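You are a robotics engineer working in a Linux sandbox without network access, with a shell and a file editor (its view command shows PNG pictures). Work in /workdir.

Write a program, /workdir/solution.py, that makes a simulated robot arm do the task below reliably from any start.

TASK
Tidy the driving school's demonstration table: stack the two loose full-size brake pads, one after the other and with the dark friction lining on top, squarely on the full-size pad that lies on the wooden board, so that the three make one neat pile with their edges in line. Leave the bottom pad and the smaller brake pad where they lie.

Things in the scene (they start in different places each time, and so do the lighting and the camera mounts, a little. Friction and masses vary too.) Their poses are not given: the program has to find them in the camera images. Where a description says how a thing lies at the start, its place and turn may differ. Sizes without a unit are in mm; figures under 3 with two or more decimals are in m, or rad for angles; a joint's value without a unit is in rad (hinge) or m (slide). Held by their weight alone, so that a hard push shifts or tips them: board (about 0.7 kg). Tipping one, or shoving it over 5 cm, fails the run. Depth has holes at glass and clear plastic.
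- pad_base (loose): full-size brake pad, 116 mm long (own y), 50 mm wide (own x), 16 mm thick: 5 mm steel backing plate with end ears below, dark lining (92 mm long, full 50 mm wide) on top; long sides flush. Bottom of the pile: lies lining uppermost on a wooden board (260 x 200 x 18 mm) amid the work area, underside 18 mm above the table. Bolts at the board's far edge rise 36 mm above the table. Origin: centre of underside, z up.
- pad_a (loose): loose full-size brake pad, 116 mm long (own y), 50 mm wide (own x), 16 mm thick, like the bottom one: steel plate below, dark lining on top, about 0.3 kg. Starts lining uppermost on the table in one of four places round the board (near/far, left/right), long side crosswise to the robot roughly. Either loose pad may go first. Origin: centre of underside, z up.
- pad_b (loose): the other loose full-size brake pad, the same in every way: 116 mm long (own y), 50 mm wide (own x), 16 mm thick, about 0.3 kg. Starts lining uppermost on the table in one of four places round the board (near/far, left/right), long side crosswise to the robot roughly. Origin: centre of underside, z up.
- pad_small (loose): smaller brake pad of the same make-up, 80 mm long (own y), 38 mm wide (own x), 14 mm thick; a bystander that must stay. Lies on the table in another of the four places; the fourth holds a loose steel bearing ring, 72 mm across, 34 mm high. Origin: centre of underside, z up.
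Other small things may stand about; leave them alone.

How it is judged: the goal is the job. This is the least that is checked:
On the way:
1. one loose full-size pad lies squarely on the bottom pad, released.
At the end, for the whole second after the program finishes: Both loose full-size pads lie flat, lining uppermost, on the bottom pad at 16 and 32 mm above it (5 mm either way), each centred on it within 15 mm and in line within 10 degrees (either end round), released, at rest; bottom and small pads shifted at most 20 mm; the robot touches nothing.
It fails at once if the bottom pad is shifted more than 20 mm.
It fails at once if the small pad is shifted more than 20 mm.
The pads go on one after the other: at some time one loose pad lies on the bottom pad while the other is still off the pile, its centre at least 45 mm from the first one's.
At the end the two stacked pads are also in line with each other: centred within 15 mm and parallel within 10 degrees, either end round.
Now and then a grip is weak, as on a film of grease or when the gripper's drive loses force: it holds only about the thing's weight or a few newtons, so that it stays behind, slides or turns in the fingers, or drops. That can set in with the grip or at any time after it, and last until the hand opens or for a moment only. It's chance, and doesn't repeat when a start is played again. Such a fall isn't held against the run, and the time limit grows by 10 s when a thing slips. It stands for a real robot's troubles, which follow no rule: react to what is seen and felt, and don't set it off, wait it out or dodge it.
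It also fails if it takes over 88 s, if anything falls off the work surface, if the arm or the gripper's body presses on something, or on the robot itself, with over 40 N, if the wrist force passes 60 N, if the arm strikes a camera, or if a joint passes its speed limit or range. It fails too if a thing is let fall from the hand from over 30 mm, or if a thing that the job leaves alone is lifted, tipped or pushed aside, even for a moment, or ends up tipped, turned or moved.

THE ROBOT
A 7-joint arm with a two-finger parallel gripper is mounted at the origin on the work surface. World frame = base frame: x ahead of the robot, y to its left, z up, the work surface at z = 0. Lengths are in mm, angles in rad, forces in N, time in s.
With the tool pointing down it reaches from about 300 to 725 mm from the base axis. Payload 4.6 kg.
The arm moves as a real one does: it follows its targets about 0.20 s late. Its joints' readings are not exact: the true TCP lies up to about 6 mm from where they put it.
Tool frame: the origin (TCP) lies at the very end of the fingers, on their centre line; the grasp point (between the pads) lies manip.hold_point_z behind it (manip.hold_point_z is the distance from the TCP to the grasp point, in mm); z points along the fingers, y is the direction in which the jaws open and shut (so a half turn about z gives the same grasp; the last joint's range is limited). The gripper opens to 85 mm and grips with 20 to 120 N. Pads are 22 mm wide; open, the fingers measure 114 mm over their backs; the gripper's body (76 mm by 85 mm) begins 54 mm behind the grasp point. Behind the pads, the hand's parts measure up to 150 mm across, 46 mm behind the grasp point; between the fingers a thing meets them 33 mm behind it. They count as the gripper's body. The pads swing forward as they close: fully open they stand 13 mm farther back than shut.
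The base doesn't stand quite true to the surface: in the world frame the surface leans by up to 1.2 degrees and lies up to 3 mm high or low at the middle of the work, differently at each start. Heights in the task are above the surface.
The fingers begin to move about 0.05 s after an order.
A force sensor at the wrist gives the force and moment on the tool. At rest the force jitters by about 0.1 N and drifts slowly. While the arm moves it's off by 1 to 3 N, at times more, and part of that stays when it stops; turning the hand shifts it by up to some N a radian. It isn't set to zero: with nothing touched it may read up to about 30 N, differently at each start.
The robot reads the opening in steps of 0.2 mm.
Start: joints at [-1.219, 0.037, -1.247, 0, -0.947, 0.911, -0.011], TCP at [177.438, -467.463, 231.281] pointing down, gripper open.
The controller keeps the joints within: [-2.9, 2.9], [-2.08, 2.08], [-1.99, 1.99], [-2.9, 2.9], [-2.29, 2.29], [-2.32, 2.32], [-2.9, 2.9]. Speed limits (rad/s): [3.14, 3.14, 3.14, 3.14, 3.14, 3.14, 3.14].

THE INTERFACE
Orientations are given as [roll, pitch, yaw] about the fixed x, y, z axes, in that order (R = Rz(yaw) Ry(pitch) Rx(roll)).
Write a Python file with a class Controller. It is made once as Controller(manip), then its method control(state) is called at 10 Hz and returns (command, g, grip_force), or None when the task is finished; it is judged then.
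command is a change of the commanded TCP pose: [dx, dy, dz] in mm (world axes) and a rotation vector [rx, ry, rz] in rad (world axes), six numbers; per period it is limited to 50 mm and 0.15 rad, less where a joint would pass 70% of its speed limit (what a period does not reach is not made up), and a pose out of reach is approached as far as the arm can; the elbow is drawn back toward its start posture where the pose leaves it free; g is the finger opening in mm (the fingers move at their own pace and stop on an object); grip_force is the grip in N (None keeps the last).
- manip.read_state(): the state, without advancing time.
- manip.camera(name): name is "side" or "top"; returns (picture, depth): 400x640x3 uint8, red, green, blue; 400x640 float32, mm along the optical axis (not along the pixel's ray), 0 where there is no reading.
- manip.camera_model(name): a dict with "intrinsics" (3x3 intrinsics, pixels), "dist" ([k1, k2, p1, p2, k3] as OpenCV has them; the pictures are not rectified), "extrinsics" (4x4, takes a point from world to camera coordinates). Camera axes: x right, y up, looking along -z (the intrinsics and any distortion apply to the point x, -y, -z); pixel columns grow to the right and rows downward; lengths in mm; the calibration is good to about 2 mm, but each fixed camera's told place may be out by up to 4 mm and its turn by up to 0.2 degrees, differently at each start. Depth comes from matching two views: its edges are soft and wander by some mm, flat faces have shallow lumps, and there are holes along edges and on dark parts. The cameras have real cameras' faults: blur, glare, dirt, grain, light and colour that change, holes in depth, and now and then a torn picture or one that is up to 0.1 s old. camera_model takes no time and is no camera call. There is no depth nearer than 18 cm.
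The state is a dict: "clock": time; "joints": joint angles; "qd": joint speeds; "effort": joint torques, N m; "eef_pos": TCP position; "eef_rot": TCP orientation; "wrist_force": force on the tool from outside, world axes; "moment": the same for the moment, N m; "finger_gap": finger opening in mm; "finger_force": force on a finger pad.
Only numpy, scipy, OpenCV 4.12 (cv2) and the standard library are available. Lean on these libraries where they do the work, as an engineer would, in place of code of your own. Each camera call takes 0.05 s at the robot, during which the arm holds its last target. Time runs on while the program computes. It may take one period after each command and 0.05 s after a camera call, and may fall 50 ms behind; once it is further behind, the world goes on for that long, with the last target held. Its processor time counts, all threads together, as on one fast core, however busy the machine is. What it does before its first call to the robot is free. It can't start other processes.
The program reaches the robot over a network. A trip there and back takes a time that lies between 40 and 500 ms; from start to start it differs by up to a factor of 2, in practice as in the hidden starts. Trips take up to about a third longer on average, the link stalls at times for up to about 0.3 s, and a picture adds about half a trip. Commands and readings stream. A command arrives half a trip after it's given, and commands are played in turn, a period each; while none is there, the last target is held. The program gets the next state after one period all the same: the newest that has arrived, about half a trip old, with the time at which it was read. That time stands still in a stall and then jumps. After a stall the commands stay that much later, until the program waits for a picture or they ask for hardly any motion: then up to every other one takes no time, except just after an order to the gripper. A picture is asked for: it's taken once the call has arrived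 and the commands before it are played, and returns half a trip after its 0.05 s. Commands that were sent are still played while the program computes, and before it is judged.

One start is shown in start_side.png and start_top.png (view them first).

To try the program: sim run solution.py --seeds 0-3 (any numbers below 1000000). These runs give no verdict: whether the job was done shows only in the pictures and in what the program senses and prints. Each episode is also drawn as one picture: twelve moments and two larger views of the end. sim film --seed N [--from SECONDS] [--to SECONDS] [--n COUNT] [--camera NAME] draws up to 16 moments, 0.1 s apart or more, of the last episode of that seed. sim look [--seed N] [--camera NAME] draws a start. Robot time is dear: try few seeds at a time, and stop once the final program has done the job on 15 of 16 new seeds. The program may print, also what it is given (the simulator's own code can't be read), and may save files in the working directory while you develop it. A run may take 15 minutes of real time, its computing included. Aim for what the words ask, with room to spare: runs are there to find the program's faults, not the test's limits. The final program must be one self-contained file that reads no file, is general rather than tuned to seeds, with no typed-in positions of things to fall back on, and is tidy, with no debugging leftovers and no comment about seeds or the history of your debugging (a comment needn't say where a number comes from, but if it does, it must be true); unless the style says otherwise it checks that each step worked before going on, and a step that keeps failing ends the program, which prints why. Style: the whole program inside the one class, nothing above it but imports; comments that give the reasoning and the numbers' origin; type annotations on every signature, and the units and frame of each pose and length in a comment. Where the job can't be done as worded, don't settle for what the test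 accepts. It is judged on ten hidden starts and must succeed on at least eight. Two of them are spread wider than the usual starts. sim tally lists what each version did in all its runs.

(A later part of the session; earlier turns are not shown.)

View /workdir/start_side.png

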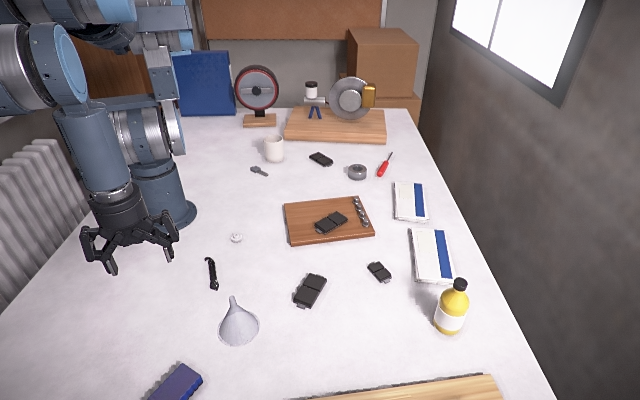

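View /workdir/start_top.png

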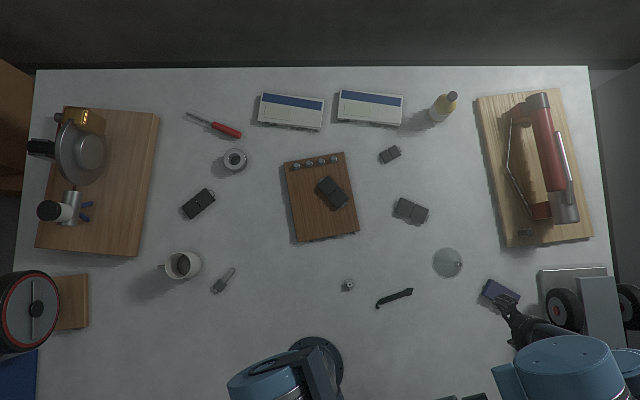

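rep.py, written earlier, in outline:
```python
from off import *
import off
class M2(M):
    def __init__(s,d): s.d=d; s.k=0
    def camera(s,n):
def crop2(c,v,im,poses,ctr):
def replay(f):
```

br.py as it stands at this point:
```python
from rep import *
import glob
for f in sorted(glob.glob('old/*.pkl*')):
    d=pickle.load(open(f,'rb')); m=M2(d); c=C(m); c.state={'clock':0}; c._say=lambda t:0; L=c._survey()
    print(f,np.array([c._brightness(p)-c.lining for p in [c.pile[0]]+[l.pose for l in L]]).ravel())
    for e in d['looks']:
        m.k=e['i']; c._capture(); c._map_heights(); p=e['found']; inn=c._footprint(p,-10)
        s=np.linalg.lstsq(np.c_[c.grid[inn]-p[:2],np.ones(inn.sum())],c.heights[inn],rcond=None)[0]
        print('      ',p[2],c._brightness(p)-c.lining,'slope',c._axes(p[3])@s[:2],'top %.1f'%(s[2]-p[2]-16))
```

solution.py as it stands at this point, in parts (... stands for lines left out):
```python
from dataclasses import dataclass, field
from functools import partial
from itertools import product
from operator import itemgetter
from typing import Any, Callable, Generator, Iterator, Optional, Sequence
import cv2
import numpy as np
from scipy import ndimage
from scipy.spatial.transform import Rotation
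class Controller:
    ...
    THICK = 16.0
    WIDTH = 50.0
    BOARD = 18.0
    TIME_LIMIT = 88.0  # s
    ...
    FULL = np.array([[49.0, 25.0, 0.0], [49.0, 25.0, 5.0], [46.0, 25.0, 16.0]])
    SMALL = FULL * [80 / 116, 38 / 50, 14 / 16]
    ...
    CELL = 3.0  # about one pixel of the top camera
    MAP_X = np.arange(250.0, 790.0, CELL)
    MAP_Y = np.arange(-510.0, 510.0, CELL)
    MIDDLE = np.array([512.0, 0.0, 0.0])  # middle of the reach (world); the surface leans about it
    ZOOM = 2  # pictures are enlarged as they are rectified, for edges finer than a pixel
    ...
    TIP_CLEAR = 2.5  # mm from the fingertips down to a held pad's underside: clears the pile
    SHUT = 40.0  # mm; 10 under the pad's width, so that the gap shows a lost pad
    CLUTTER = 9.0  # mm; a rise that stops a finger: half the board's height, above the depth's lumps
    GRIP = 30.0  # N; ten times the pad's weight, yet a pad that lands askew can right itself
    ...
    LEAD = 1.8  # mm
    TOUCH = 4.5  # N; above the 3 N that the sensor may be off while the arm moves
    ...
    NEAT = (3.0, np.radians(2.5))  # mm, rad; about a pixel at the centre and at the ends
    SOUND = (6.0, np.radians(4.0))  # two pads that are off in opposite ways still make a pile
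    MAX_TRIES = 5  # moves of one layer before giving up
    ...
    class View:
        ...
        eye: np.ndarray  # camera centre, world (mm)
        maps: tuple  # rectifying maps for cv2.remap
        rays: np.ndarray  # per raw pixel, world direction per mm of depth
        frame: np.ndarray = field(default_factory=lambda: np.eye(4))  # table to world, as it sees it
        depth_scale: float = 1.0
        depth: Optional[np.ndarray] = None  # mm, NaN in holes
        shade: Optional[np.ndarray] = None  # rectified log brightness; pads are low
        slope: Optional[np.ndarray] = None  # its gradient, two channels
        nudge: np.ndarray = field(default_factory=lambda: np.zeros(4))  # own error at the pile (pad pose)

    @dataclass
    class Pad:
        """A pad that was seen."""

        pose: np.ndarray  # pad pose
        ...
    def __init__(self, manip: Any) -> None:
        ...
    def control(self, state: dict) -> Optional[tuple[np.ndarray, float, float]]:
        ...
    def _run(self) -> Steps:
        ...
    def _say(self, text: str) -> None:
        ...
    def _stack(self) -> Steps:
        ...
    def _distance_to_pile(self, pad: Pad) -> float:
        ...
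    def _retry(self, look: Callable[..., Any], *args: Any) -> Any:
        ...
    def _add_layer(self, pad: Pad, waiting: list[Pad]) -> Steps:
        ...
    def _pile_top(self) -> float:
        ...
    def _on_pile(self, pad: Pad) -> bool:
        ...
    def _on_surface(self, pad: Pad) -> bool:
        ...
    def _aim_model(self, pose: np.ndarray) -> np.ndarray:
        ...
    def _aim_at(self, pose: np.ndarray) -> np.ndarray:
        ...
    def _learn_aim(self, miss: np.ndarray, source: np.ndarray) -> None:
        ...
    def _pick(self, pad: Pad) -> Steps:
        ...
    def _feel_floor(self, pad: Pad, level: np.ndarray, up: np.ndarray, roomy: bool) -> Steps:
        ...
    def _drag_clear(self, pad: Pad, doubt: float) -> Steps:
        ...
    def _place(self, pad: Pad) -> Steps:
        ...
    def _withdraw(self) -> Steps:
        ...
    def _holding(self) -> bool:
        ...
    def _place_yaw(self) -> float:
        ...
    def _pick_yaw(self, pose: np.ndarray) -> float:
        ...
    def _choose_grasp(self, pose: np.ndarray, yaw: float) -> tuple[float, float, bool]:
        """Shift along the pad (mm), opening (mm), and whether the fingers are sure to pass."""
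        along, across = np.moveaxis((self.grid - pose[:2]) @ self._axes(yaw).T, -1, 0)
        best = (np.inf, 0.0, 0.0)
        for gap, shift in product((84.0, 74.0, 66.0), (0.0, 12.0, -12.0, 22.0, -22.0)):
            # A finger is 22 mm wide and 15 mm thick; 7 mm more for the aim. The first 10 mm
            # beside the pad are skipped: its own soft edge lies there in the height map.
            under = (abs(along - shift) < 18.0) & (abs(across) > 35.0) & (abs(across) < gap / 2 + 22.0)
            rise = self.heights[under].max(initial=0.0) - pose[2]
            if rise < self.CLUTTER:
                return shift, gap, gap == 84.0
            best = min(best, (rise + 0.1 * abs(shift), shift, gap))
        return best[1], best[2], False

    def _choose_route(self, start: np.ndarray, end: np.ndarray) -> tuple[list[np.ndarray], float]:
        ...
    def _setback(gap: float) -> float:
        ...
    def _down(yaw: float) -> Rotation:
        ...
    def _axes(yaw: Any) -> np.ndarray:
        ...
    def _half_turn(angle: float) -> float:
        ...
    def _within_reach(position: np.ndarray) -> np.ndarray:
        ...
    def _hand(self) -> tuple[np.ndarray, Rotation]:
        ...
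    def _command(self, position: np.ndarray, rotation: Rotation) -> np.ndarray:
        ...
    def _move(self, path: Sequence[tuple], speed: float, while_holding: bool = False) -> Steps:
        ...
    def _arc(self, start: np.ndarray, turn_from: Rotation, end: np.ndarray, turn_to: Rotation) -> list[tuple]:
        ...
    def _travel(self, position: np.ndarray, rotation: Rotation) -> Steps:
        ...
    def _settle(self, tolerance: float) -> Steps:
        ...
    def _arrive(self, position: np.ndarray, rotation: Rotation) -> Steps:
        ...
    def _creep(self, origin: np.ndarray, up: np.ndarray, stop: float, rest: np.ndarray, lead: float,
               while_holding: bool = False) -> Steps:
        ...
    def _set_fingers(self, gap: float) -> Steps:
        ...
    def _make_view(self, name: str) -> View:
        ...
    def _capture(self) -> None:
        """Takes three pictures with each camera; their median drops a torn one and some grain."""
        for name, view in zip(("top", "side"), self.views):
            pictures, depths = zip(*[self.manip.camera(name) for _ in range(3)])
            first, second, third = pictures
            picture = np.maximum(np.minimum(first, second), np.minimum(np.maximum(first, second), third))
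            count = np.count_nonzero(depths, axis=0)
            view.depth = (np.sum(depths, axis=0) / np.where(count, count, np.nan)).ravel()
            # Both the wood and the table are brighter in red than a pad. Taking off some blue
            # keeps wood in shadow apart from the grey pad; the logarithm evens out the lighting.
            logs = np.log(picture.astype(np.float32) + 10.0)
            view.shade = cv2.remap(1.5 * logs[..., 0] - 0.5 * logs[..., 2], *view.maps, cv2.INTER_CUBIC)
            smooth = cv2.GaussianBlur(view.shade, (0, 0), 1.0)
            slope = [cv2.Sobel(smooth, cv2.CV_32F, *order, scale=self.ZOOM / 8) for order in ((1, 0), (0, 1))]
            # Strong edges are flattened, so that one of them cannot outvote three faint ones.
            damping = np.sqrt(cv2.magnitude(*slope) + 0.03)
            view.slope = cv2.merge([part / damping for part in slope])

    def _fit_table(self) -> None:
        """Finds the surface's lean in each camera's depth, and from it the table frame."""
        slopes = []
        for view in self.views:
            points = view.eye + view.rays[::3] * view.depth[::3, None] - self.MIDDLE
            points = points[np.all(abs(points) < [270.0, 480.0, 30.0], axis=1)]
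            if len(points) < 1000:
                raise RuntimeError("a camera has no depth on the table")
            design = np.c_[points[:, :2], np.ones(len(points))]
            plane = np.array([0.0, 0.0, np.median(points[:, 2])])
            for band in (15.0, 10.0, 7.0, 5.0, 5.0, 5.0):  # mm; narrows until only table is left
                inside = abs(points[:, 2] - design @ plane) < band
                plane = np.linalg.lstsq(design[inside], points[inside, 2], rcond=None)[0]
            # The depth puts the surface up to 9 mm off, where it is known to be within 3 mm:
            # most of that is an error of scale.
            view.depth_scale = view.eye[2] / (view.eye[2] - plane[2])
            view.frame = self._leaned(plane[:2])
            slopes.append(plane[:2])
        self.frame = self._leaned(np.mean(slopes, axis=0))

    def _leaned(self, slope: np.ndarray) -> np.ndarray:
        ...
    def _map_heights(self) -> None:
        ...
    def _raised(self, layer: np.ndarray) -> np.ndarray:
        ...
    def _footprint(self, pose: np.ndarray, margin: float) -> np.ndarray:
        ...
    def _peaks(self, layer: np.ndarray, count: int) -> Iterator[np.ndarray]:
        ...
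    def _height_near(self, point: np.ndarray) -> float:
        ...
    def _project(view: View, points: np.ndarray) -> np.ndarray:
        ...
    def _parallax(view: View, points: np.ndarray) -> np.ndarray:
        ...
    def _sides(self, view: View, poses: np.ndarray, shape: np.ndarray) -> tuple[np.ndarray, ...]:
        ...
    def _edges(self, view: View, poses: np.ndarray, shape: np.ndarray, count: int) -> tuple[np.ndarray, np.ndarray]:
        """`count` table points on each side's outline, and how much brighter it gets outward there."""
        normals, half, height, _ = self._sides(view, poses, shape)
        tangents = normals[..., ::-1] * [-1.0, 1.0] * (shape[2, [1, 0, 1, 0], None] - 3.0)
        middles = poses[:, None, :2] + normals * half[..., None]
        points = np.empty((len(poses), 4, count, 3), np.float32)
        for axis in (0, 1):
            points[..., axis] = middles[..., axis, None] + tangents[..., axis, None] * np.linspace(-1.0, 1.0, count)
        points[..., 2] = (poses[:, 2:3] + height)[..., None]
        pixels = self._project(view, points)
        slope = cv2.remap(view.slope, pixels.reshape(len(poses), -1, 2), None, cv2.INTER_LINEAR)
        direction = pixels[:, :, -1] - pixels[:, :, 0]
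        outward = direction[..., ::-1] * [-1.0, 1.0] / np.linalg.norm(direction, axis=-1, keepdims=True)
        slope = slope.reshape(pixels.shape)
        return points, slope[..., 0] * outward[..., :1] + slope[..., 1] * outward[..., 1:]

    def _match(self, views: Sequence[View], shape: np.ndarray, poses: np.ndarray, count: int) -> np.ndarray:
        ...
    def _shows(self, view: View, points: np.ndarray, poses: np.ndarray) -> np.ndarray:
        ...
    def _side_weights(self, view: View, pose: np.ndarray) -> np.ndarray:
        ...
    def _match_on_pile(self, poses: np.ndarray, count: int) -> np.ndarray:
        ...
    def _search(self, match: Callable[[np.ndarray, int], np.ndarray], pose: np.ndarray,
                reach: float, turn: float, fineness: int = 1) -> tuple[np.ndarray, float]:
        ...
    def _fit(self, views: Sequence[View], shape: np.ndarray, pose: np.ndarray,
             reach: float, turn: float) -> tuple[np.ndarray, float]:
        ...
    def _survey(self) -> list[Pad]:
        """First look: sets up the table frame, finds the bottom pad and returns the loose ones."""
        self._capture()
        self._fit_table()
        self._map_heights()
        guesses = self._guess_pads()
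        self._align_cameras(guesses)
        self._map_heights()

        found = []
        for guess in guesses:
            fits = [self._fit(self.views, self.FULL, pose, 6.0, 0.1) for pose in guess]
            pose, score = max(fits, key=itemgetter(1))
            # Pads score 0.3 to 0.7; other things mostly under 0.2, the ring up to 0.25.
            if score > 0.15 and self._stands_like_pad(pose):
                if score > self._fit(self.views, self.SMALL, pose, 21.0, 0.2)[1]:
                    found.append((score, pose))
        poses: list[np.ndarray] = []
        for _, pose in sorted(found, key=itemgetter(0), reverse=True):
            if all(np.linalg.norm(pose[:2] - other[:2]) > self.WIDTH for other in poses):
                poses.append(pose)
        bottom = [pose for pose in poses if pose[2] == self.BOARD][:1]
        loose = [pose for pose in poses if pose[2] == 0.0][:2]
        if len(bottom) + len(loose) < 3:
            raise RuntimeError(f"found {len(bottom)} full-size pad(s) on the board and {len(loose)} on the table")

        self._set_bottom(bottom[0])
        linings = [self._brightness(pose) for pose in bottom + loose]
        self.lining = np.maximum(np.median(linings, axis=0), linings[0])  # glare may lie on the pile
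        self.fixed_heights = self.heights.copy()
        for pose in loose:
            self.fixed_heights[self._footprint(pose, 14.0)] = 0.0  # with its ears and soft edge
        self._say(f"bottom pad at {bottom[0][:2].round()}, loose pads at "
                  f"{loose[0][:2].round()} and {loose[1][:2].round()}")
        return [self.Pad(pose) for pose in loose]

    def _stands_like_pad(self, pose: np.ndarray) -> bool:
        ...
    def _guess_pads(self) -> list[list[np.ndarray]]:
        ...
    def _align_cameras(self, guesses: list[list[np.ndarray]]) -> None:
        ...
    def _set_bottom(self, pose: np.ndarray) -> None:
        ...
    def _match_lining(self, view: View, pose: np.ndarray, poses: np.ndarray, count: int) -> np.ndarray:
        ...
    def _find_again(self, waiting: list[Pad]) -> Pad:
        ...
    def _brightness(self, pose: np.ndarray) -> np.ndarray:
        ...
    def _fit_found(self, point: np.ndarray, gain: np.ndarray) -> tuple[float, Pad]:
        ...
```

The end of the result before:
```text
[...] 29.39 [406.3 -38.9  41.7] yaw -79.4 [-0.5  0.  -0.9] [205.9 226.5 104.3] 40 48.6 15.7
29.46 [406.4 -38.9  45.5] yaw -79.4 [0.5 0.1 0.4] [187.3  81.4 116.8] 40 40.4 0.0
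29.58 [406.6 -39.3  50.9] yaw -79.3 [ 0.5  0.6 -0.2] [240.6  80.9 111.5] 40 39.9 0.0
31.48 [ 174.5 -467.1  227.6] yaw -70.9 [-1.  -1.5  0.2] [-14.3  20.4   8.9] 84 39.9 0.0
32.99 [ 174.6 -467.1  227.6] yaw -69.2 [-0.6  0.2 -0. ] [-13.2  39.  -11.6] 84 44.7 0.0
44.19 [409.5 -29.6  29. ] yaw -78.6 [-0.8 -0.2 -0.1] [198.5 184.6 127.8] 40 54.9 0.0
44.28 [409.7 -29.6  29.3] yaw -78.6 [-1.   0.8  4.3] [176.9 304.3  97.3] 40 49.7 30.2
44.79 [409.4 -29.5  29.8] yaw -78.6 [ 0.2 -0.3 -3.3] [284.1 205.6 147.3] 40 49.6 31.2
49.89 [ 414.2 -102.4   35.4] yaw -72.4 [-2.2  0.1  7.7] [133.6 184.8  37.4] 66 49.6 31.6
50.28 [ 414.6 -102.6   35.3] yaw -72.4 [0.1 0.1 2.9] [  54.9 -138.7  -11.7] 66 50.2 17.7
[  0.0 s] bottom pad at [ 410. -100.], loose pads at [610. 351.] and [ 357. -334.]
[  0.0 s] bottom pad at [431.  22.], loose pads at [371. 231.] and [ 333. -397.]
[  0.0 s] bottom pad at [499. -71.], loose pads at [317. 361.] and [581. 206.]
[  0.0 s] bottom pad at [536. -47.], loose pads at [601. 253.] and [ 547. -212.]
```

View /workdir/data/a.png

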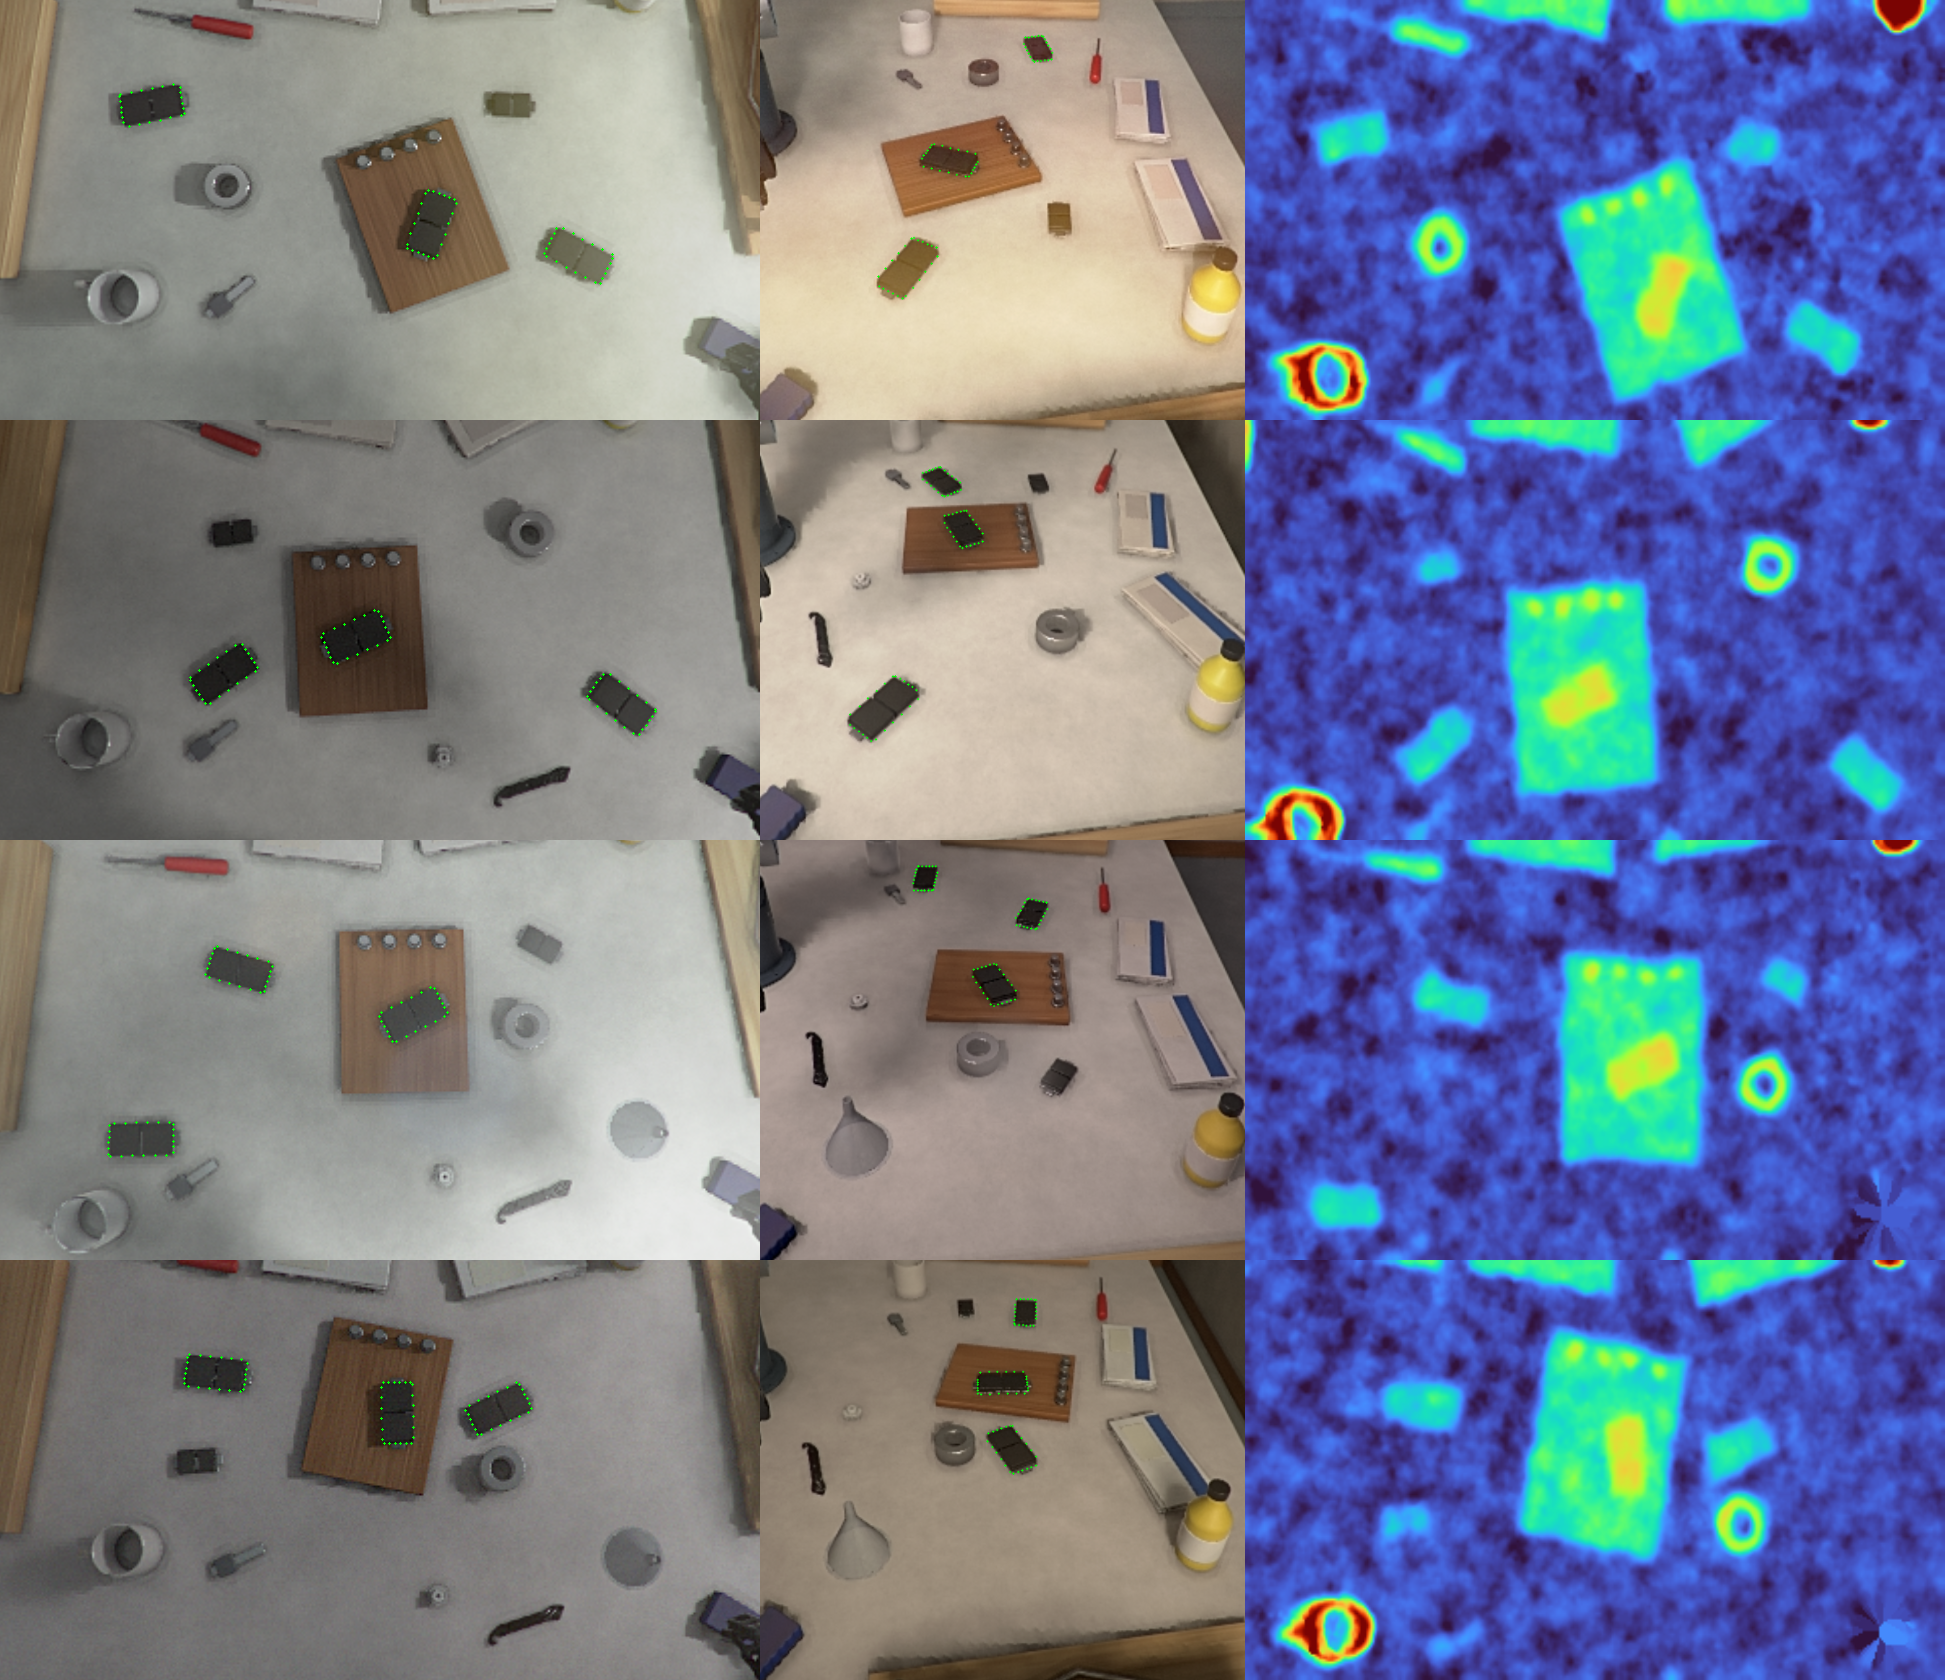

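```bash
cd /workdir; python3 - <<'E'
s=open('solution.py').read()
def rep(a,b,n=1):
    global s
    assert s.count(a)==n,a
    s=s.replace(a,b)
a=s.index('            # Both the wood and the table are brighter'); b=s.index('    def _fit_table')
s=s[:a]+'''            # The logarithm evens out the lighting. Against the grey table plain brightness does;
            # against the wood, red less some blue keeps even its shadows apart from the grey pad.
            logs = np.log(picture.astype(np.float32) + 10.0)
            view.shade, warmth = (cv2.remap(layer, *view.maps, cv2.INTER_CUBIC)
                                  for layer in (logs.mean(-1), 1.5 * logs[..., 0] - 0.5 * logs[..., 2]))
            view.on_table, view.on_wood = self._gradient(view.shade), self._gradient(warmth)

    def _gradient(self, picture: np.ndarray) -> np.ndarray:
        """Two-channel gradient, flattened so that one strong edge cannot outvote three faint ones."""
        smooth = cv2.GaussianBlur(picture, (0, 0), 1.0)
        parts = [cv2.Sobel(smooth, cv2.CV_32F, *order, scale=self.ZOOM / 8) for order in ((1, 0), (0, 1))]
        damping = np.sqrt(cv2.magnitude(*parts) + 0.03)
        return cv2.merge([part / damping for part in parts])

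'''+s[b:]
rep('''        slope: Optional[np.ndarray] = None  # its gradient, two channels
''','''        on_table: Optional[np.ndarray] = None  # gradient picture for pads against the table
        on_wood: Optional[np.ndarray] = None  # the same for pads against the board
''')
rep('''        slope = cv2.remap(view.slope, pixels''','''        gradient = view.on_table if poses[0, 2] < self.BOARD / 2 else view.on_wood
        slope = cv2.remap(gradient, pixels''')
rep('''            # Pads score 0.3 to 0.7; other things mostly under 0.2, the ring up to 0.25.
            if score > 0.15 and''','''            # Pads scored 0.3 to 0.7. The bar is low for the sake of glare; the height and the
            # size then weed out the other things, and the best fits are taken first.
            if score > 0.12 and''')
a=s.index("            # A finger is 22 mm wide"); b=s.index("            if rise < self.CLUTTER")
s=s[:a]+'''            # A finger is 22 mm wide and 15 mm thick; 7 mm more for the aim. Further out the
            # knuckles overhang it, by 18 mm at 52 mm up, so the room allowed there rises; by
            # half that slope, to be safe. The first 10 mm beside the pad are its own soft edge.
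            beyond = abs(across) - (gap / 2 + 22.0)
            under = (abs(along - shift) < 18.0) & (abs(across) > 35.0) & (beyond < 18.0)
            rise = (self.heights - 1.5 * beyond.clip(0.0))[under].max(initial=0.0) - pose[2]
'''+s[b:]
open('solution.py','w').write(s)
E
cat > sv.py <<'E'
from rep import *
import glob
for f in sorted(glob.glob('data/r_*'))+sorted(glob.glob('old/*.pkl')):
    d=pickle.load(open(f,'rb')); m=M2(d); c=C(m); c.state={'clock':0}; c._say=lambda t:0; L=c._survey()
    print(f,c.pile[0][:2].round(),[(l.pose[:2].round().tolist(),round(float(c._match(c.views,c.FULL,l.pose[None],20)[0]),2),c._choose_grasp(l.pose,c._pick_yaw(l.pose))) for l in L])
E
python3 sv.py; python3 br.py | head -3; python3 br.py | grep slope | awk '{print $2,$3,$4}' | tr '\n' ' '; cat solution.py | sed -n 1,440p
```

```text
data/r_406_-120.pkl [ 406. -120.] [([588.0, 286.0], 0.66, (0.0, 84.0, True)), ([623.0, -268.0], 0.61, (0.0, 84.0, True))]
data/r_410_-100.pkl [ 410. -100.] [([610.0, 352.0], 0.65, (0.0, 84.0, True)), ([357.0, -335.0], 0.38, (0.0, 84.0, True))]
data/r_431_22.pkl [431.  22.] [([370.0, 231.0], 0.66, (0.0, 84.0, True)), ([333.0, -397.0], 0.56, (0.0, 84.0, True))]
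data/r_434_-20.pkl [434. -20.] [([469.0, 259.0], 0.63, (0.0, 84.0, True)), ([636.0, 180.0], 0.6, (0.0, 84.0, True))]
data/r_443_46.pkl [443.  46.] [([451.0, -312.0], 0.54, (0.0, 84.0, True)), ([620.0, -361.0], 0.54, (0.0, 84.0, True))]
data/r_446_17.pkl [446.  17.] [([605.0, -176.0], 0.63, (0.0, 84.0, True)), ([494.0, -338.0], 0.6, (0.0, 84.0, True))]
data/r_447_54.pkl [447.  54.] [([639.0, 289.0], 0.63, (0.0, 84.0, True)), ([486.0, 298.0], 0.61, (0.0, 84.0, True))]
data/r_465_-46.pkl [465. -46.] [([520.0, 382.0], 0.61, (0.0, 84.0, True)), ([666.0, -240.0], 0.57, (0.0, 84.0, True))]
data/r_471_-61.pkl [471. -61.] [([390.0, -222.0], 0.63, (0.0, 84.0, True)), ([553.0, -251.0], 0.59, (0.0, 84.0, True))]
data/r_480_-47.pkl [480. -47.] [([550.0, 279.0], 0.68, (0.0, 84.0, True)), ([460.0, -357.0], 0.55, (0.0, 84.0, True))]
data/r_484_52.pkl [484.  52.] [([603.0, 272.0], 0.66, (0.0, 84.0, True)), ([578.0, -183.0], 0.6, (0.0, 84.0, True))]
data/r_486_-50.pkl [486. -50.] [([399.0, 371.0], 0.65, (0.0, 84.0, True)), ([587.0, 323.0], 0.63, (0.0, 84.0, True))]
data/r_491_-55.pkl [491. -55.] [([411.0, 267.0], 0.65, (0.0, 84.0, True)), ([404.0, -393.0], 0.56, (0.0, 84.0, True))]
data/r_499_-71.pkl [498. -71.] [([317.0, 362.0], 0.58, (0.0, 84.0, True)), ([582.0, 208.0], 0.56, (0.0, 84.0, True))]
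data/r_500_-71.pkl [500. -71.] [([460.0, 139.0], 0.64, (0.0, 84.0, True)), ([540.0, -232.0], 0.6, (0.0, 84.0, True))]
data/r_534_-58.pkl [534. -58.] [([590.0, 187.0], 0.7, (0.0, 84.0, True)), ([507.0, -262.0], 0.63, (0.0, 84.0, True))]
data/r_536_-47.pkl [536. -47.] [([602.0, 253.0], 0.62, (0.0, 84.0, True)), ([547.0, -212.0], 0.57, (12.0, 84.0, True))]
data/r_543_22.pkl [543.  22.] [([656.0, -172.0], 0.58, (0.0, 84.0, True)), ([451.0, -167.0], 0.54, (0.0, 84.0, True))]
data/r_563_-32.pkl [563. -32.] [([341.0, -374.0], 0.58, (0.0, 84.0, True)), ([520.0, -306.0], 0.58, (0.0, 84.0, True))]
data/r_589_-79.pkl [589. -79.] [([511.0, 251.0], 0.67, (0.0, 84.0, True)), ([348.0, -337.0], 0.6, (0.0, 84.0, True))]
old/flip.pkl [462. -62.] [([511.0, 161.0], 0.67, (0.0, 84.0, True)), ([562.0, 349.0], 0.64, (0.0, 84.0, True))]
old/r_400_127.pkl [400. 127.] [([558.0, -182.0], 0.52, (0.0, 84.0, True)), ([365.0, -247.0], 0.46, (0.0, 84.0, True))]
old/r_417_-101.pkl [ 418. -101.] [([394.0, 315.0], 0.63, (0.0, 84.0, True)), ([557.0, 330.0], 0.6, (0.0, 84.0, True))]
old/r_443_-47.pkl [443. -47.] [([374.0, 198.0], 0.66, (0.0, 84.0, True)), ([347.0, -274.0], 0.53, (0.0, 84.0, True))]
old/r_462_-62.pkl [462. -62.] [([511.0, 161.0], 0.67, (0.0, 84.0, True)), ([562.0, 349.0], 0.64, (0.0, 84.0, True))]
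old/r_476_-23.pkl [476. -23.] [([655.0, 218.0], 0.6, (0.0, 84.0, True)), ([565.0, -303.0], 0.58, (0.0, 84.0, True))]
old/r_520_13.pkl [520.  13.] [([431.0, -150.0], 0.7, (0.0, 84.0, True)), ([604.0, 274.0], 0.69, (0.0, 84.0, True))]
old/r_528_107.pkl [528. 107.] [([639.0, 305.0], 0.61, (0.0, 84.0, True)), ([426.0, -339.0], 0.52, (0.0, 84.0, True))]
old/r_591_3.pkl [591.   3.] [([499.0, 359.0], 0.59, (0.0, 84.0, True)), ([558.0, -312.0], 0.59, (0.0, 84.0, True))]
old/flip.pkl [ 0.    0.    0.02 -0.06 -0.14  0.05]
       34.0 [0.01 0.16] slope [0.03 0.07] top 0.3
       0.0 [0.73 0.43] slope [-0.03  0.08] top -1.8
[0.01 0.16] slope [0.73 0.43] slope [-0.29 -0.47] slope [-0.45 -0.72] slope [-0.44 -0.66] slope [-0.41 -0.61] slope [-0.45 -0.69] slope [-0.47 -0.75] slope [-0.44 -0.67] slope [-0.01 0.11] slope [-0.02 0.1 ] [-0.03 0.08] slope [-0.02 -0.01] slope [0. 0.04] slope [0.01 0.05] slope [0. 0.04] slope [0.01 0.04] slope [0. 0.05] slope [0.01 0.06] slope [0.01 0.04] slope [-0. 0.07] slope [-0.06 0.02] slope [-0.02 0.04] slope [-0.01 0.06] slope [-0. 0.01] slope [-0.03 0.02] slope [-0.03 -0.04] slope [-0.04 0.02] slope [-0.02 0.04] slope [-0.04 0.04] slope [-0.04 0.02] slope [-0.08 -0.02] slope [-0.08 -0.06] slope [-0.1 -0.07] slope [-0.09 0.09] slope [ 0. -0.07] [ 0.03 -0.09] [ 0.03 -0.12] [0.21 0.16] slope [-0.2 -0.16] slope [-0.21 -0.18] slope [-0.2 -0.15] slope [-0.19 -0.16] slope [-0.19 -0.11] slope [-0.21 -0.11] slope from dataclasses import dataclass, field
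from functools import partial
from itertools import product
from operator import itemgetter
from typing import Any, Callable, Generator, Iterator, Optional, Sequence

import cv2
import numpy as np
from scipy import ndimage
from scipy.spatial.transform import Rotation


class Controller:
    """Stacks the two loose full-size brake pads on the one that lies on the board.

    The arm hides the board from the top camera, so the job is a loop: look with the arm
    parked, move one pad, park, look again. What is seen decides the next move: fetch a pad,
    fetch it again from where it fell, set it straight on the pile, or finish.

    Units are mm, rad, N and s throughout. Frames:
      world  the robot's base frame; only the cameras' models and the commands use it.
      table  the world frame leaned to fit the work surface, z = height above that surface.
    A pad pose is [x, y, z, yaw] in the table frame: the centre of its underside and the
    heading of its long side. A hand pose is a TCP position and a Rotation in the table
    frame; the hand's x axis lies along the pad that it holds.
    """

    Steps = Generator[np.ndarray, None, Any]  # yields one command per control period

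    # Sizes from the task (mm).
    THICK = 16.0
    WIDTH = 50.0
    BOARD = 18.0
    TIME_LIMIT = 88.0  # s
    # Outlines in a pad's own frame: (half length, half width, height) of the underside, the
    # plate's top and the lining's top (mm). The ears are left out, as they hardly show. The
    # 49 mm of the plate is read off the pictures; the small pad is scaled from its given size.
    FULL = np.array([[49.0, 25.0, 0.0], [49.0, 25.0, 5.0], [46.0, 25.0, 16.0]])
    SMALL = FULL * [80 / 116, 38 / 50, 14 / 16]

    # The part of the table that is mapped: the arm's reach ahead of it (table frame, mm).
    CELL = 3.0  # about one pixel of the top camera
    MAP_X = np.arange(250.0, 790.0, CELL)
    MAP_Y = np.arange(-510.0, 510.0, CELL)
    MIDDLE = np.array([512.0, 0.0, 0.0])  # middle of the reach (world); the surface leans about it
    ZOOM = 2  # pictures are enlarged as they are rectified, for edges finer than a pixel

    # Gripping.
    TIP_CLEAR = 2.5  # mm from the fingertips down to a held pad's underside: clears the pile
    SHUT = 40.0  # mm; 10 under the pad's width, so that the gap shows a lost pad
    CLUTTER = 9.0  # mm; a rise that stops a finger: half the board's height, above the depth's lumps
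    GRIP = 30.0  # N; ten times the pad's weight, yet a pad that lands askew can right itself

    # Touching. Pressing the fingers on the table measured 18 N per mm, with 0.45 s from an order
    # to its reading. Letting the target lead the reading by at most LEAD bounds the force at
    # about 35 N however slow the link is.
    LEAD = 1.8  # mm
    TOUCH = 4.5  # N; above the 3 N that the sensor may be off while the arm moves

    # A pad further off than NEAT is set again while time allows; further than SOUND, always.
    NEAT = (3.0, np.radians(2.5))  # mm, rad; about a pixel at the centre and at the ends
    SOUND = (6.0, np.radians(4.0))  # two pads that are off in opposite ways still make a pile
    MAX_TRIES = 5  # moves of one layer before giving up

    @dataclass
    class View:
        """One camera: its geometry and what it last saw."""

        matrix: np.ndarray  # 3x4, world (mm) to rectified pixels
        eye: np.ndarray  # camera centre, world (mm)
        maps: tuple  # rectifying maps for cv2.remap
        rays: np.ndarray  # per raw pixel, world direction per mm of depth
        frame: np.ndarray = field(default_factory=lambda: np.eye(4))  # table to world, as it sees it
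        depth_scale: float = 1.0
        depth: Optional[np.ndarray] = None  # mm, NaN in holes
        shade: Optional[np.ndarray] = None  # rectified log brightness; pads are low
        on_table: Optional[np.ndarray] = None  # gradient picture for pads against the table
        on_wood: Optional[np.ndarray] = None  # the same for pads against the board
        nudge: np.ndarray = field(default_factory=lambda: np.zeros(4))  # own error at the pile (pad pose)

    @dataclass
    class Pad:
        """A pad that was seen."""

        pose: np.ndarray  # pad pose
        lean: np.ndarray = field(default_factory=lambda: np.zeros(3))  # rotation vector, table frame

    def __init__(self, manip: Any) -> None:
        self.manip = manip
        self.views = [self._make_view(name) for name in ("top", "side")]
        self.grid = np.stack(np.meshgrid(self.MAP_X, self.MAP_Y, indexing="ij"), -1)  # table x, y
        self.frame = np.eye(4)  # table to world, for the arm
        self.heights = np.zeros(self.grid.shape[:2])  # latest height map (mm above the table)
        self.fixed_heights = self.heights  # the same at the start, without the loose pads
        self.lining = np.zeros(2)  # per camera, the log brightness of a pad's lining
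        self.pile: list[np.ndarray] = []  # pad poses of the finished layers, bottom pad first

        self.state: dict = {}
        self.position = np.zeros(3)  # commanded hand pose
        self.rotation = Rotation.identity()
        self.park = (self.position, self.rotation)  # hand pose in which both cameras see the work
        self.gap = 84.0  # mm
        self.shift = 0.0  # from the held pad's centre to the TCP, along the hand's x axis (mm)
        self.tip_height = self.TIP_CLEAR  # of the fingertips above the held pad's underside (mm)

        # How far (mm) the hand lands from the seen point it is sent to; learnt from looks and touches.
        # The cameras' part is along the table's x and y, the arm's is outward and round the base.
        # The arm's starting values are about its mean over trial placements.
        self.aim_error = np.array([0.0, 0.0, 3.0, 2.0])
        self.aim_variance = np.diag([3.0, 3.0, 2.0, 2.0]) ** 2
        self.table_z: Optional[float] = None  # z (mm), from the last touch beside a pad
        self.pile_z: Optional[float] = None  # z (mm), from the last touch on the pile
        self.deadline = self.TIME_LIMIT
        self.steps = self._run()

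    def control(self, state: dict) -> Optional[tuple[np.ndarray, float, float]]:
        self.state = state
        command = next(self.steps, None)
        return None if command is None else (command, self.gap, self.GRIP)

    # ------------------------------------------------------------------ the job

    def _run(self) -> Steps:
        try:
            yield from self._stack()
        except RuntimeError as reason:
            self._say(f"giving up: {reason}")

    def _say(self, text: str) -> None:
        print(f"[{self.state['clock']:5.1f} s] {text}")

    def _stack(self) -> Steps:
        loose = self._retry(self._survey)
        self.position, self.rotation = self._hand()
        self.park = (self.position, self.rotation)  # the start pose is clear of both views
        while loose:
            # The nearer pad goes first, so that neither is carried over the other.
            loose.sort(key=self._distance_to_pile)
            yield from self._add_layer(loose.pop(0), loose)
        self._say("done: three pads in one pile")

    def _distance_to_pile(self, pad: Pad) -> float:
        """Level distance (mm) from the bottom pad's centre."""
        return float(np.linalg.norm(pad.pose[:2] - self.pile[0][:2]))

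    def _retry(self, look: Callable[..., Any], *args: Any) -> Any:
        """A picture can be torn or spoilt, so a look that fails is taken twice more."""
        for _ in range(3):
            try:
                return look(*args)
            except RuntimeError as reason:
                self._say(f"a look failed: {reason}")
            finally:
                self.state = self.manip.read_state()  # looking takes some seconds
        raise RuntimeError("three looks in a row failed")

    def _add_layer(self, pad: Pad, waiting: list[Pad]) -> Steps:
        """Moves `pad` until it is seen to lie squarely on the pile."""
        layer = len(self.pile)
        touch_ups = 0
        for _ in range(self.MAX_TRIES):
            source = pad
            placed = (yield from self._pick(source)) and (yield from self._place(source))
            yield from self._withdraw()
            pad = self._retry(self._find_again, waiting)
            if not self._on_pile(pad):
                self._say(f"layer {layer}: the pad is not on the pile but at {pad.pose[:3].round()}")
                continue
            miss = pad.pose - self.pile[0]
            off, turn = np.linalg.norm(miss[:2]), abs(self._half_turn(miss[3]))
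            self._say(f"layer {layer}: {off:.1f} mm and {np.degrees(turn):.1f} deg off the bottom pad")
            # A miss larger than calibration explains means that the pad moved in the fingers.
            if placed and not source.lean.any() and off < 13.0 and turn < self.SOUND[1]:
                self._learn_aim(miss[:2], source.pose)
            # Setting a pad again takes about 14 s and fetching one about 21 s; half as much
            # again is allowed for each.
            time_left = self.TIME_LIMIT - self.state["clock"] - 32.0 * len(waiting)
            limit = self.NEAT if time_left > 22.0 and touch_ups < 2 else self.SOUND
            if off <= limit[0] and turn <= limit[1]:
                self.pile.append(pad.pose)
                return
            if self.deadline - self.state["clock"] < 15.0:
                raise RuntimeError(f"layer {layer} is not square and there is no time to set it again")
            touch_ups += 1
        raise RuntimeError(f"layer {layer} is still not in place after {self.MAX_TRIES} tries")

    def _pile_top(self) -> float:
        """Height (mm above the table) of the finished layers."""
        return self.BOARD + self.THICK * len(self.pile)

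    def _on_pile(self, pad: Pad) -> bool:
        return pad.pose[2] == self._pile_top() and not pad.lean.any()

    def _on_surface(self, pad: Pad) -> bool:
        return pad.pose[2] in (0.0, self.BOARD) and not pad.lean.any()

    def _aim_model(self, pose: np.ndarray) -> np.ndarray:
        """2x4 matrix that takes `aim_error` to the hand's error (table x, y) at a pad pose."""
        return np.c_[np.eye(2), self._axes(np.arctan2(pose[1], pose[0])).T]

    def _aim_at(self, pose: np.ndarray) -> np.ndarray:
        """Table x, y (mm) to command so that the hand lands over a pad pose."""
        return pose[:2] - self._aim_model(pose) @ self.aim_error

    def _learn_aim(self, miss: np.ndarray, source: np.ndarray) -> None:
        """Kalman update from `miss`, the table x, y (mm) by which a pad taken at pad pose `source` is off.

        The hand's error at the pile shows in full, less its error along the pad at the pick,
        which went into the grip. Across the pad the fingers had centred it.
        """
        along = self._axes(self._place_yaw())[0]
        carried = np.outer(along, self._axes(self._pick_yaw(source))[0])
        model = self._aim_model(self.pile[0]) - carried @ self._aim_model(source)
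        noise = 0.5 * np.eye(2) + 1.5 * np.outer(along, along)  # mm^2; the ends show less well
        gain = self.aim_variance @ model.T @ np.linalg.inv(model @ self.aim_variance @ model.T + noise)
        self.aim_error = self.aim_error + gain @ miss
        self.aim_variance = (np.eye(4) - gain @ model) @ self.aim_variance + 0.25 * np.eye(4)

    # ------------------------------------------------------------------ picking and placing

    def _pick(self, pad: Pad) -> Steps:
        """Grips `pad` across its width. False if nothing is held."""
        yaw = self._pick_yaw(pad.pose)
        self.shift, self.gap, roomy = self._choose_grasp(pad.pose, yaw)
        rotation = Rotation.from_rotvec(pad.lean) * self._down(yaw)
        up = -rotation.apply([0.0, 0.0, 1.0])
        swing = self._setback(self.gap) - self._setback(self.WIDTH)  # the tips advance as they close
        height_known = self._on_pile(pad) and self.pile_z is not None
        error_z = self.pile_z if height_known else (self.table_z or 0.0)
        # `level` is the TCP position that would put the open fingertips level with the underside.
        level = np.r_[self._aim_at(pad.pose), pad.pose[2] + error_z]
        level += self.shift * rotation.apply([1.0, 0.0, 0.0]) - self._setback(self.gap) * up
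        yield from self._travel(level + 35.0 * up, rotation)

        if self._on_pile(pad) and roomy:
            # Nothing is there to feel for; stay well above the pad below instead.
            floor = 1.0 if height_known else 3.0
        else:
            floor = yield from self._feel_floor(pad, level, up, roomy)
            if floor is None:
                return False
        on_surface = self._on_surface(pad)
        if on_surface:
            self.table_z = (self.table_z or 0.0) + floor
        self.tip_height = self.TIP_CLEAR + (0.0 if on_surface else floor)
        yield from self._move([(level + (floor + self.TIP_CLEAR + swing) * up, rotation)], 100.0)
        yield from self._settle(1.0)

        yield from self._set_fingers(self.SHUT)
        if not self._holding():
            self._say(f"the fingers closed to {self.state['finger_gap']:.1f} mm, not on the pad's width")
            return False
        return True

    def _feel_floor(self, pad: Pad, level: np.ndarray, up: np.ndarray, roomy: bool) -> Steps:
        """Lowers the open fingers beside `pad`, along `up` toward the TCP position `level`.

        Returns how low (mm above `level`) the fingertips can go, or None if that gives no grip.
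        """
        rest = self.state["wrist_force"]
        # The arm (6 mm), the surface (3 mm) and its lean leave the height in doubt until the
        # first touch; after it, only how the arm's error varies over the table.
        doubt = 10.0 if self.table_z is None else 6.0
        # Where a finger could land on something, it feels its way from above the pad's top.
        start = doubt if roomy and self._on_surface(pad) else self.BOARD + doubt
        yield from self._move([(level + start * up, self.rotation)], 100.0)
        stop = -doubt - 3.0 if self._on_surface(pad) else 1.0
        touch = yield from self._creep(level, up, stop, rest, self.LEAD)
        if touch is None:
            if not self._on_surface(pad):
                return stop
            self._say("the fingers found no surface beside the pad")
        elif touch > doubt + 3.0:
            self._say(f"a finger met something {touch:.0f} mm above the pad's underside")
            if self._on_surface(pad):
                yield from self._drag_clear(pad, doubt)
            return None
        return touch

    def _drag_clear(self, pad: Pad, doubt: float) -> Steps:
        """Draws a pad that lies hard by something away from it, with the fingertips on its lining.

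        `doubt` is how far (mm) the height may be out.
        """
        rotation, up = self.rotation, np.array([0.0, 0.0, 1.0])
        sideways = self._axes(pad.pose[3])[1]
        rises = [np.percentile(self.heights[self._footprint(pad.pose + np.r_[62.0 * way, 0.0, 0.0], 3.0)], 98)
                 for way in (sideways, -sideways)]
        if (min(rises) - pad.pose[2] > self.CLUTTER) or (max(rises) - pad.pose[2] < self.CLUTTER):
            return  # no free side, or nothing seen to draw it from
        away = np.r_[sideways if rises[0] < rises[1] else -sideways, 0.0]
        self._say("drawing the pad clear")
        # With 6 mm between them the tips span 36 mm: all on the lining.
        top = np.r_[self._aim_at(pad.pose), pad.pose[2] + self.THICK + (self.table_z or 0.0)] + 3.0 * away
        yield from self._move([(self.position + 30.0 * up, rotation)], 100.0)
        yield from self._settle(3.0)
        yield from self._set_fingers(6.0)
        yield from self._move([(top + (doubt + 2.0) * up, rotation)], 60.0)
        yield from self._settle(1.0)
        touch = yield from self._creep(top, up, -doubt, self.state["wrist_force"], self.LEAD)
        if touch is not None:
            pressed = top + (touch - 0.8) * up  # about 14 N, well over the pad's weight
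            yield from self._move([(pressed, rotation), (pressed + 32.0 * away, rotation)], 30.0)

    def _place(self, pad: Pad) -> Steps:
        """Carries the held pad from `pad` to the pile and sets it down. False if it got lost."""
        yaw = self._place_yaw()
        rotation = self._down(yaw)
        up = np.array([0.0, 0.0, 1.0])
        error_z = (self.table_z or 0.0) if self.pile_z is None else self.pile_z
        # `seat` is the TCP position at which the pad rests on the pile.
        seat = np.r_[
            self._aim_at(self.pile[0]) + self.shift * self._axes(yaw)[0],
            self._pile_top() + error_z + self.tip_height - self._setback(self.WIDTH),
        ]
        if self._on_pile(pad):
            route, hover = [], 8.0
        else:
            route, highest = self._choose_route(self.position[:2], seat[:2])
            # 16 mm leaves room for a pad that slides down the 13 mm it is held by. No higher,
            # so that a pad that drops lands gently.
            hover = max(highest - self._pile_top(), 0.0) + 16.0
        height = max(seat[2] + hover, self.position[2] + 8.0)
        lift = [(np.r_[self.position[:2], height], self.rotation)]
        # The pad travels as it lay, which is roughly end first, and is turned only over the pile:
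        # one that falls side first on the board's edge can roll over on to its lining.
        as_it_lay = self._down(self._pick_yaw(pad.pose))
        carry = [(np.r_[point, height], as_it_lay) for point in [*route, seat[:2]]]
        carry.append((carry[-1][0], rotation))
        for path, speed in ((lift, 120.0), (carry, 220.0)):
            yield from self._move(path, speed, while_holding=True)
        if self._holding():
            yield from self._arrive(*carry[-1])

        rest = self.state["wrist_force"]
        touch = None
        if self._holding():
            yield from self._move([(seat + min(hover, 14.0) * up, rotation)], 60.0, while_holding=True)
            # A pad seldom lands this early, and one in the fingers is half as stiff as they are.
            touch = yield from self._creep(seat, up, 3.5, rest, 2.0 * self.LEAD, while_holding=True)
        if touch is None:
            touch = yield from self._creep(seat, up, -8.0, rest, self.LEAD, while_holding=True)
        if not self._holding():
            self._say("the pad slipped out of the fingers")
            self.deadline += 10.0  # the task's allowance for a slip
            return False
        if touch is None:
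            self._say("the pad went down to the pile's height without a firm touch")
        elif touch > 4.0:  # more than the arm's error varies: the pad slid or turned in the fingers
            self._say(f"the pad touched down {touch:.0f} mm early")
        else:
            self.pile_z = error_z + touch
        return True

    def _withdraw(self) -> Steps:
        """Lets go of whatever is between the fingers, rises straight up and parks."""
        # 8 mm a side frees a pad; an empty hand need not open before it rises.
        if self.SHUT + 3.0 < self.state["finger_gap"] and self.gap == self.SHUT:
            yield from self._set_fingers(min(self.state["finger_gap"] + 16.0, 84.0))
        position, rotation = self.park
        clear = self.position - 40.0 * self.rotation.apply([0.0, 0.0, 1.0])
        path = [(clear, self.rotation), (np.r_[self._within_reach(clear), position[2]], self.rotation)]
        yield from self._move(path + self._arc(*path[-1], position, rotation), 400.0)

    def _holding(self) -> bool:
        # The reading is the pad's width, or up to its 52.5 mm diagonal if it was gripped askew.
        return abs(self.state["finger_gap"] - self.WIDTH) < 4.0

    def _place_yaw(self) -> float:
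        """Hand yaw on the pile: of the two that fit, the one nearer the last joint's middle."""
        base = self.pile[0]
        bearing = np.arctan2(base[1], base[0])  # at this yaw the last joint is about at zero
        return bearing + self._half_turn(base[3] - bearing)

    def _pick_yaw(self, pose: np.ndarray) -> float:
        """Hand yaw at a pad pose that needs the least turning on the way to the pile."""
        yaw = self._place_yaw() + self._half_turn(pose[3] - self._place_yaw())
        twist = yaw - np.arctan2(pose[1], pose[0])
        return yaw - np.pi * np.sign(twist) if abs(twist) > 2.4 else yaw  # the joint ends at 2.9

    def _choose_grasp(self, pose: np.ndarray, yaw: float) -> tuple[float, float, bool]:
        """Shift along the pad (mm), opening (mm), and whether the fingers are sure to pass."""
        along, across = np.moveaxis((self.grid - pose[:2]) @ self._axes(yaw).T, -1, 0)
        best = (np.inf, 0.0, 0.0)
        for gap, shift in product((84.0, 74.0, 66.0), (0.0, 12.0, -12.0, 22.0, -22.0)):
            # A finger is 22 mm wide and 15 mm thick; 7 mm more for the aim. Further out the
            # knuckles overhang it, by 18 mm at 52 mm up, so the room allowed there rises; by
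            # half that slope, to be safe. The first 10 mm beside the pad are its own soft edge.
            beyond = abs(across) - (gap / 2 + 22.0)
            under = (abs(along - shift) < 18.0) & (abs(across) > 35.0) & (beyond < 18.0)
            rise = (self.heights - 1.5 * beyond.clip(0.0))[under].max(initial=0.0) - pose[2]
            if rise < self.CLUTTER:
                return shift, gap, gap == 84.0
            best = min(best, (rise + 0.1 * abs(shift), shift, gap))
        return best[1], best[2], False

    def _choose_route(self, start: np.ndarray, end: np.ndarray) -> tuple[list[np.ndarray], float]:
        """A way (table x, y) round things that a falling pad would hit, and its highest obstacle."""
        things = self._raised(self.fixed_heights) > self.CLUTTER
        things &= np.linalg.norm(self.grid - self.pile[0][:2], axis=-1) > 70.0
        aside = self._axes(np.arctan2(*(end - start)[::-1]))[1]
        options = []
        for detour in (0.0, 40.0, -40.0, 80.0, -80.0, 120.0, -120.0):
            via = (start + end) / 2 + detour * aside
            if detour and not 350.0 < np.linalg.norm(via) < 680.0:
                continue
            off_track = np.ones(things.shape, np.uint8)
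            cells = (np.array([start, via, end]) - self.grid[0, 0]) / self.CELL
            cv2.polylines(off_track, [cells[:, ::-1].round().astype(np.int32)], False, 0)
            swept = cv2.distanceTransform(off_track, cv2.DIST_L2, 3) * self.CELL < 70.0  # pad's reach
            cost = np.count_nonzero(things & swept) + 0.5 * abs(detour)
            options.append((cost, detour, via, float(self.fixed_heights[swept].max())))
        _, detour, via, highest = min(options)
        return ([via] if detour else []), highest

    @staticmethod
    def _setback(gap: float) -> float:
        """How far (mm) the fingertips stand behind the TCP at an opening (mm).

        They swing on an arc; a 57 mm link starting at -5.9 deg gives the stated 13 mm at 85.
        """
        shut = np.radians(-5.9)
        return 57.0 * (np.cos(shut) - np.sqrt(1.0 - (np.sin(shut) + gap / 114.0) ** 2))

    # ------------------------------------------------------------------ moving

    @staticmethod
    def _down(yaw: float) -> Rotation:
        """The hand pointing straight at the table, its x axis at `yaw`."""
        return Rotation.from_euler("xyz", [np.pi, 0.0, yaw])

    @staticmethod
    def _axes(yaw: Any) -> np.ndarray:
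        """Unit vectors along and across heading `yaw`, as rows; `yaw` may be an array."""
        cos, sin = np.cos(yaw), np.sin(yaw)
        return np.stack([np.stack([cos, sin], -1), np.stack([-sin, cos], -1)], -2)

    @staticmethod
    def _half_turn(angle: float) -> float:
        """`angle` within a quarter turn of zero: a pad is the same either end round."""
```

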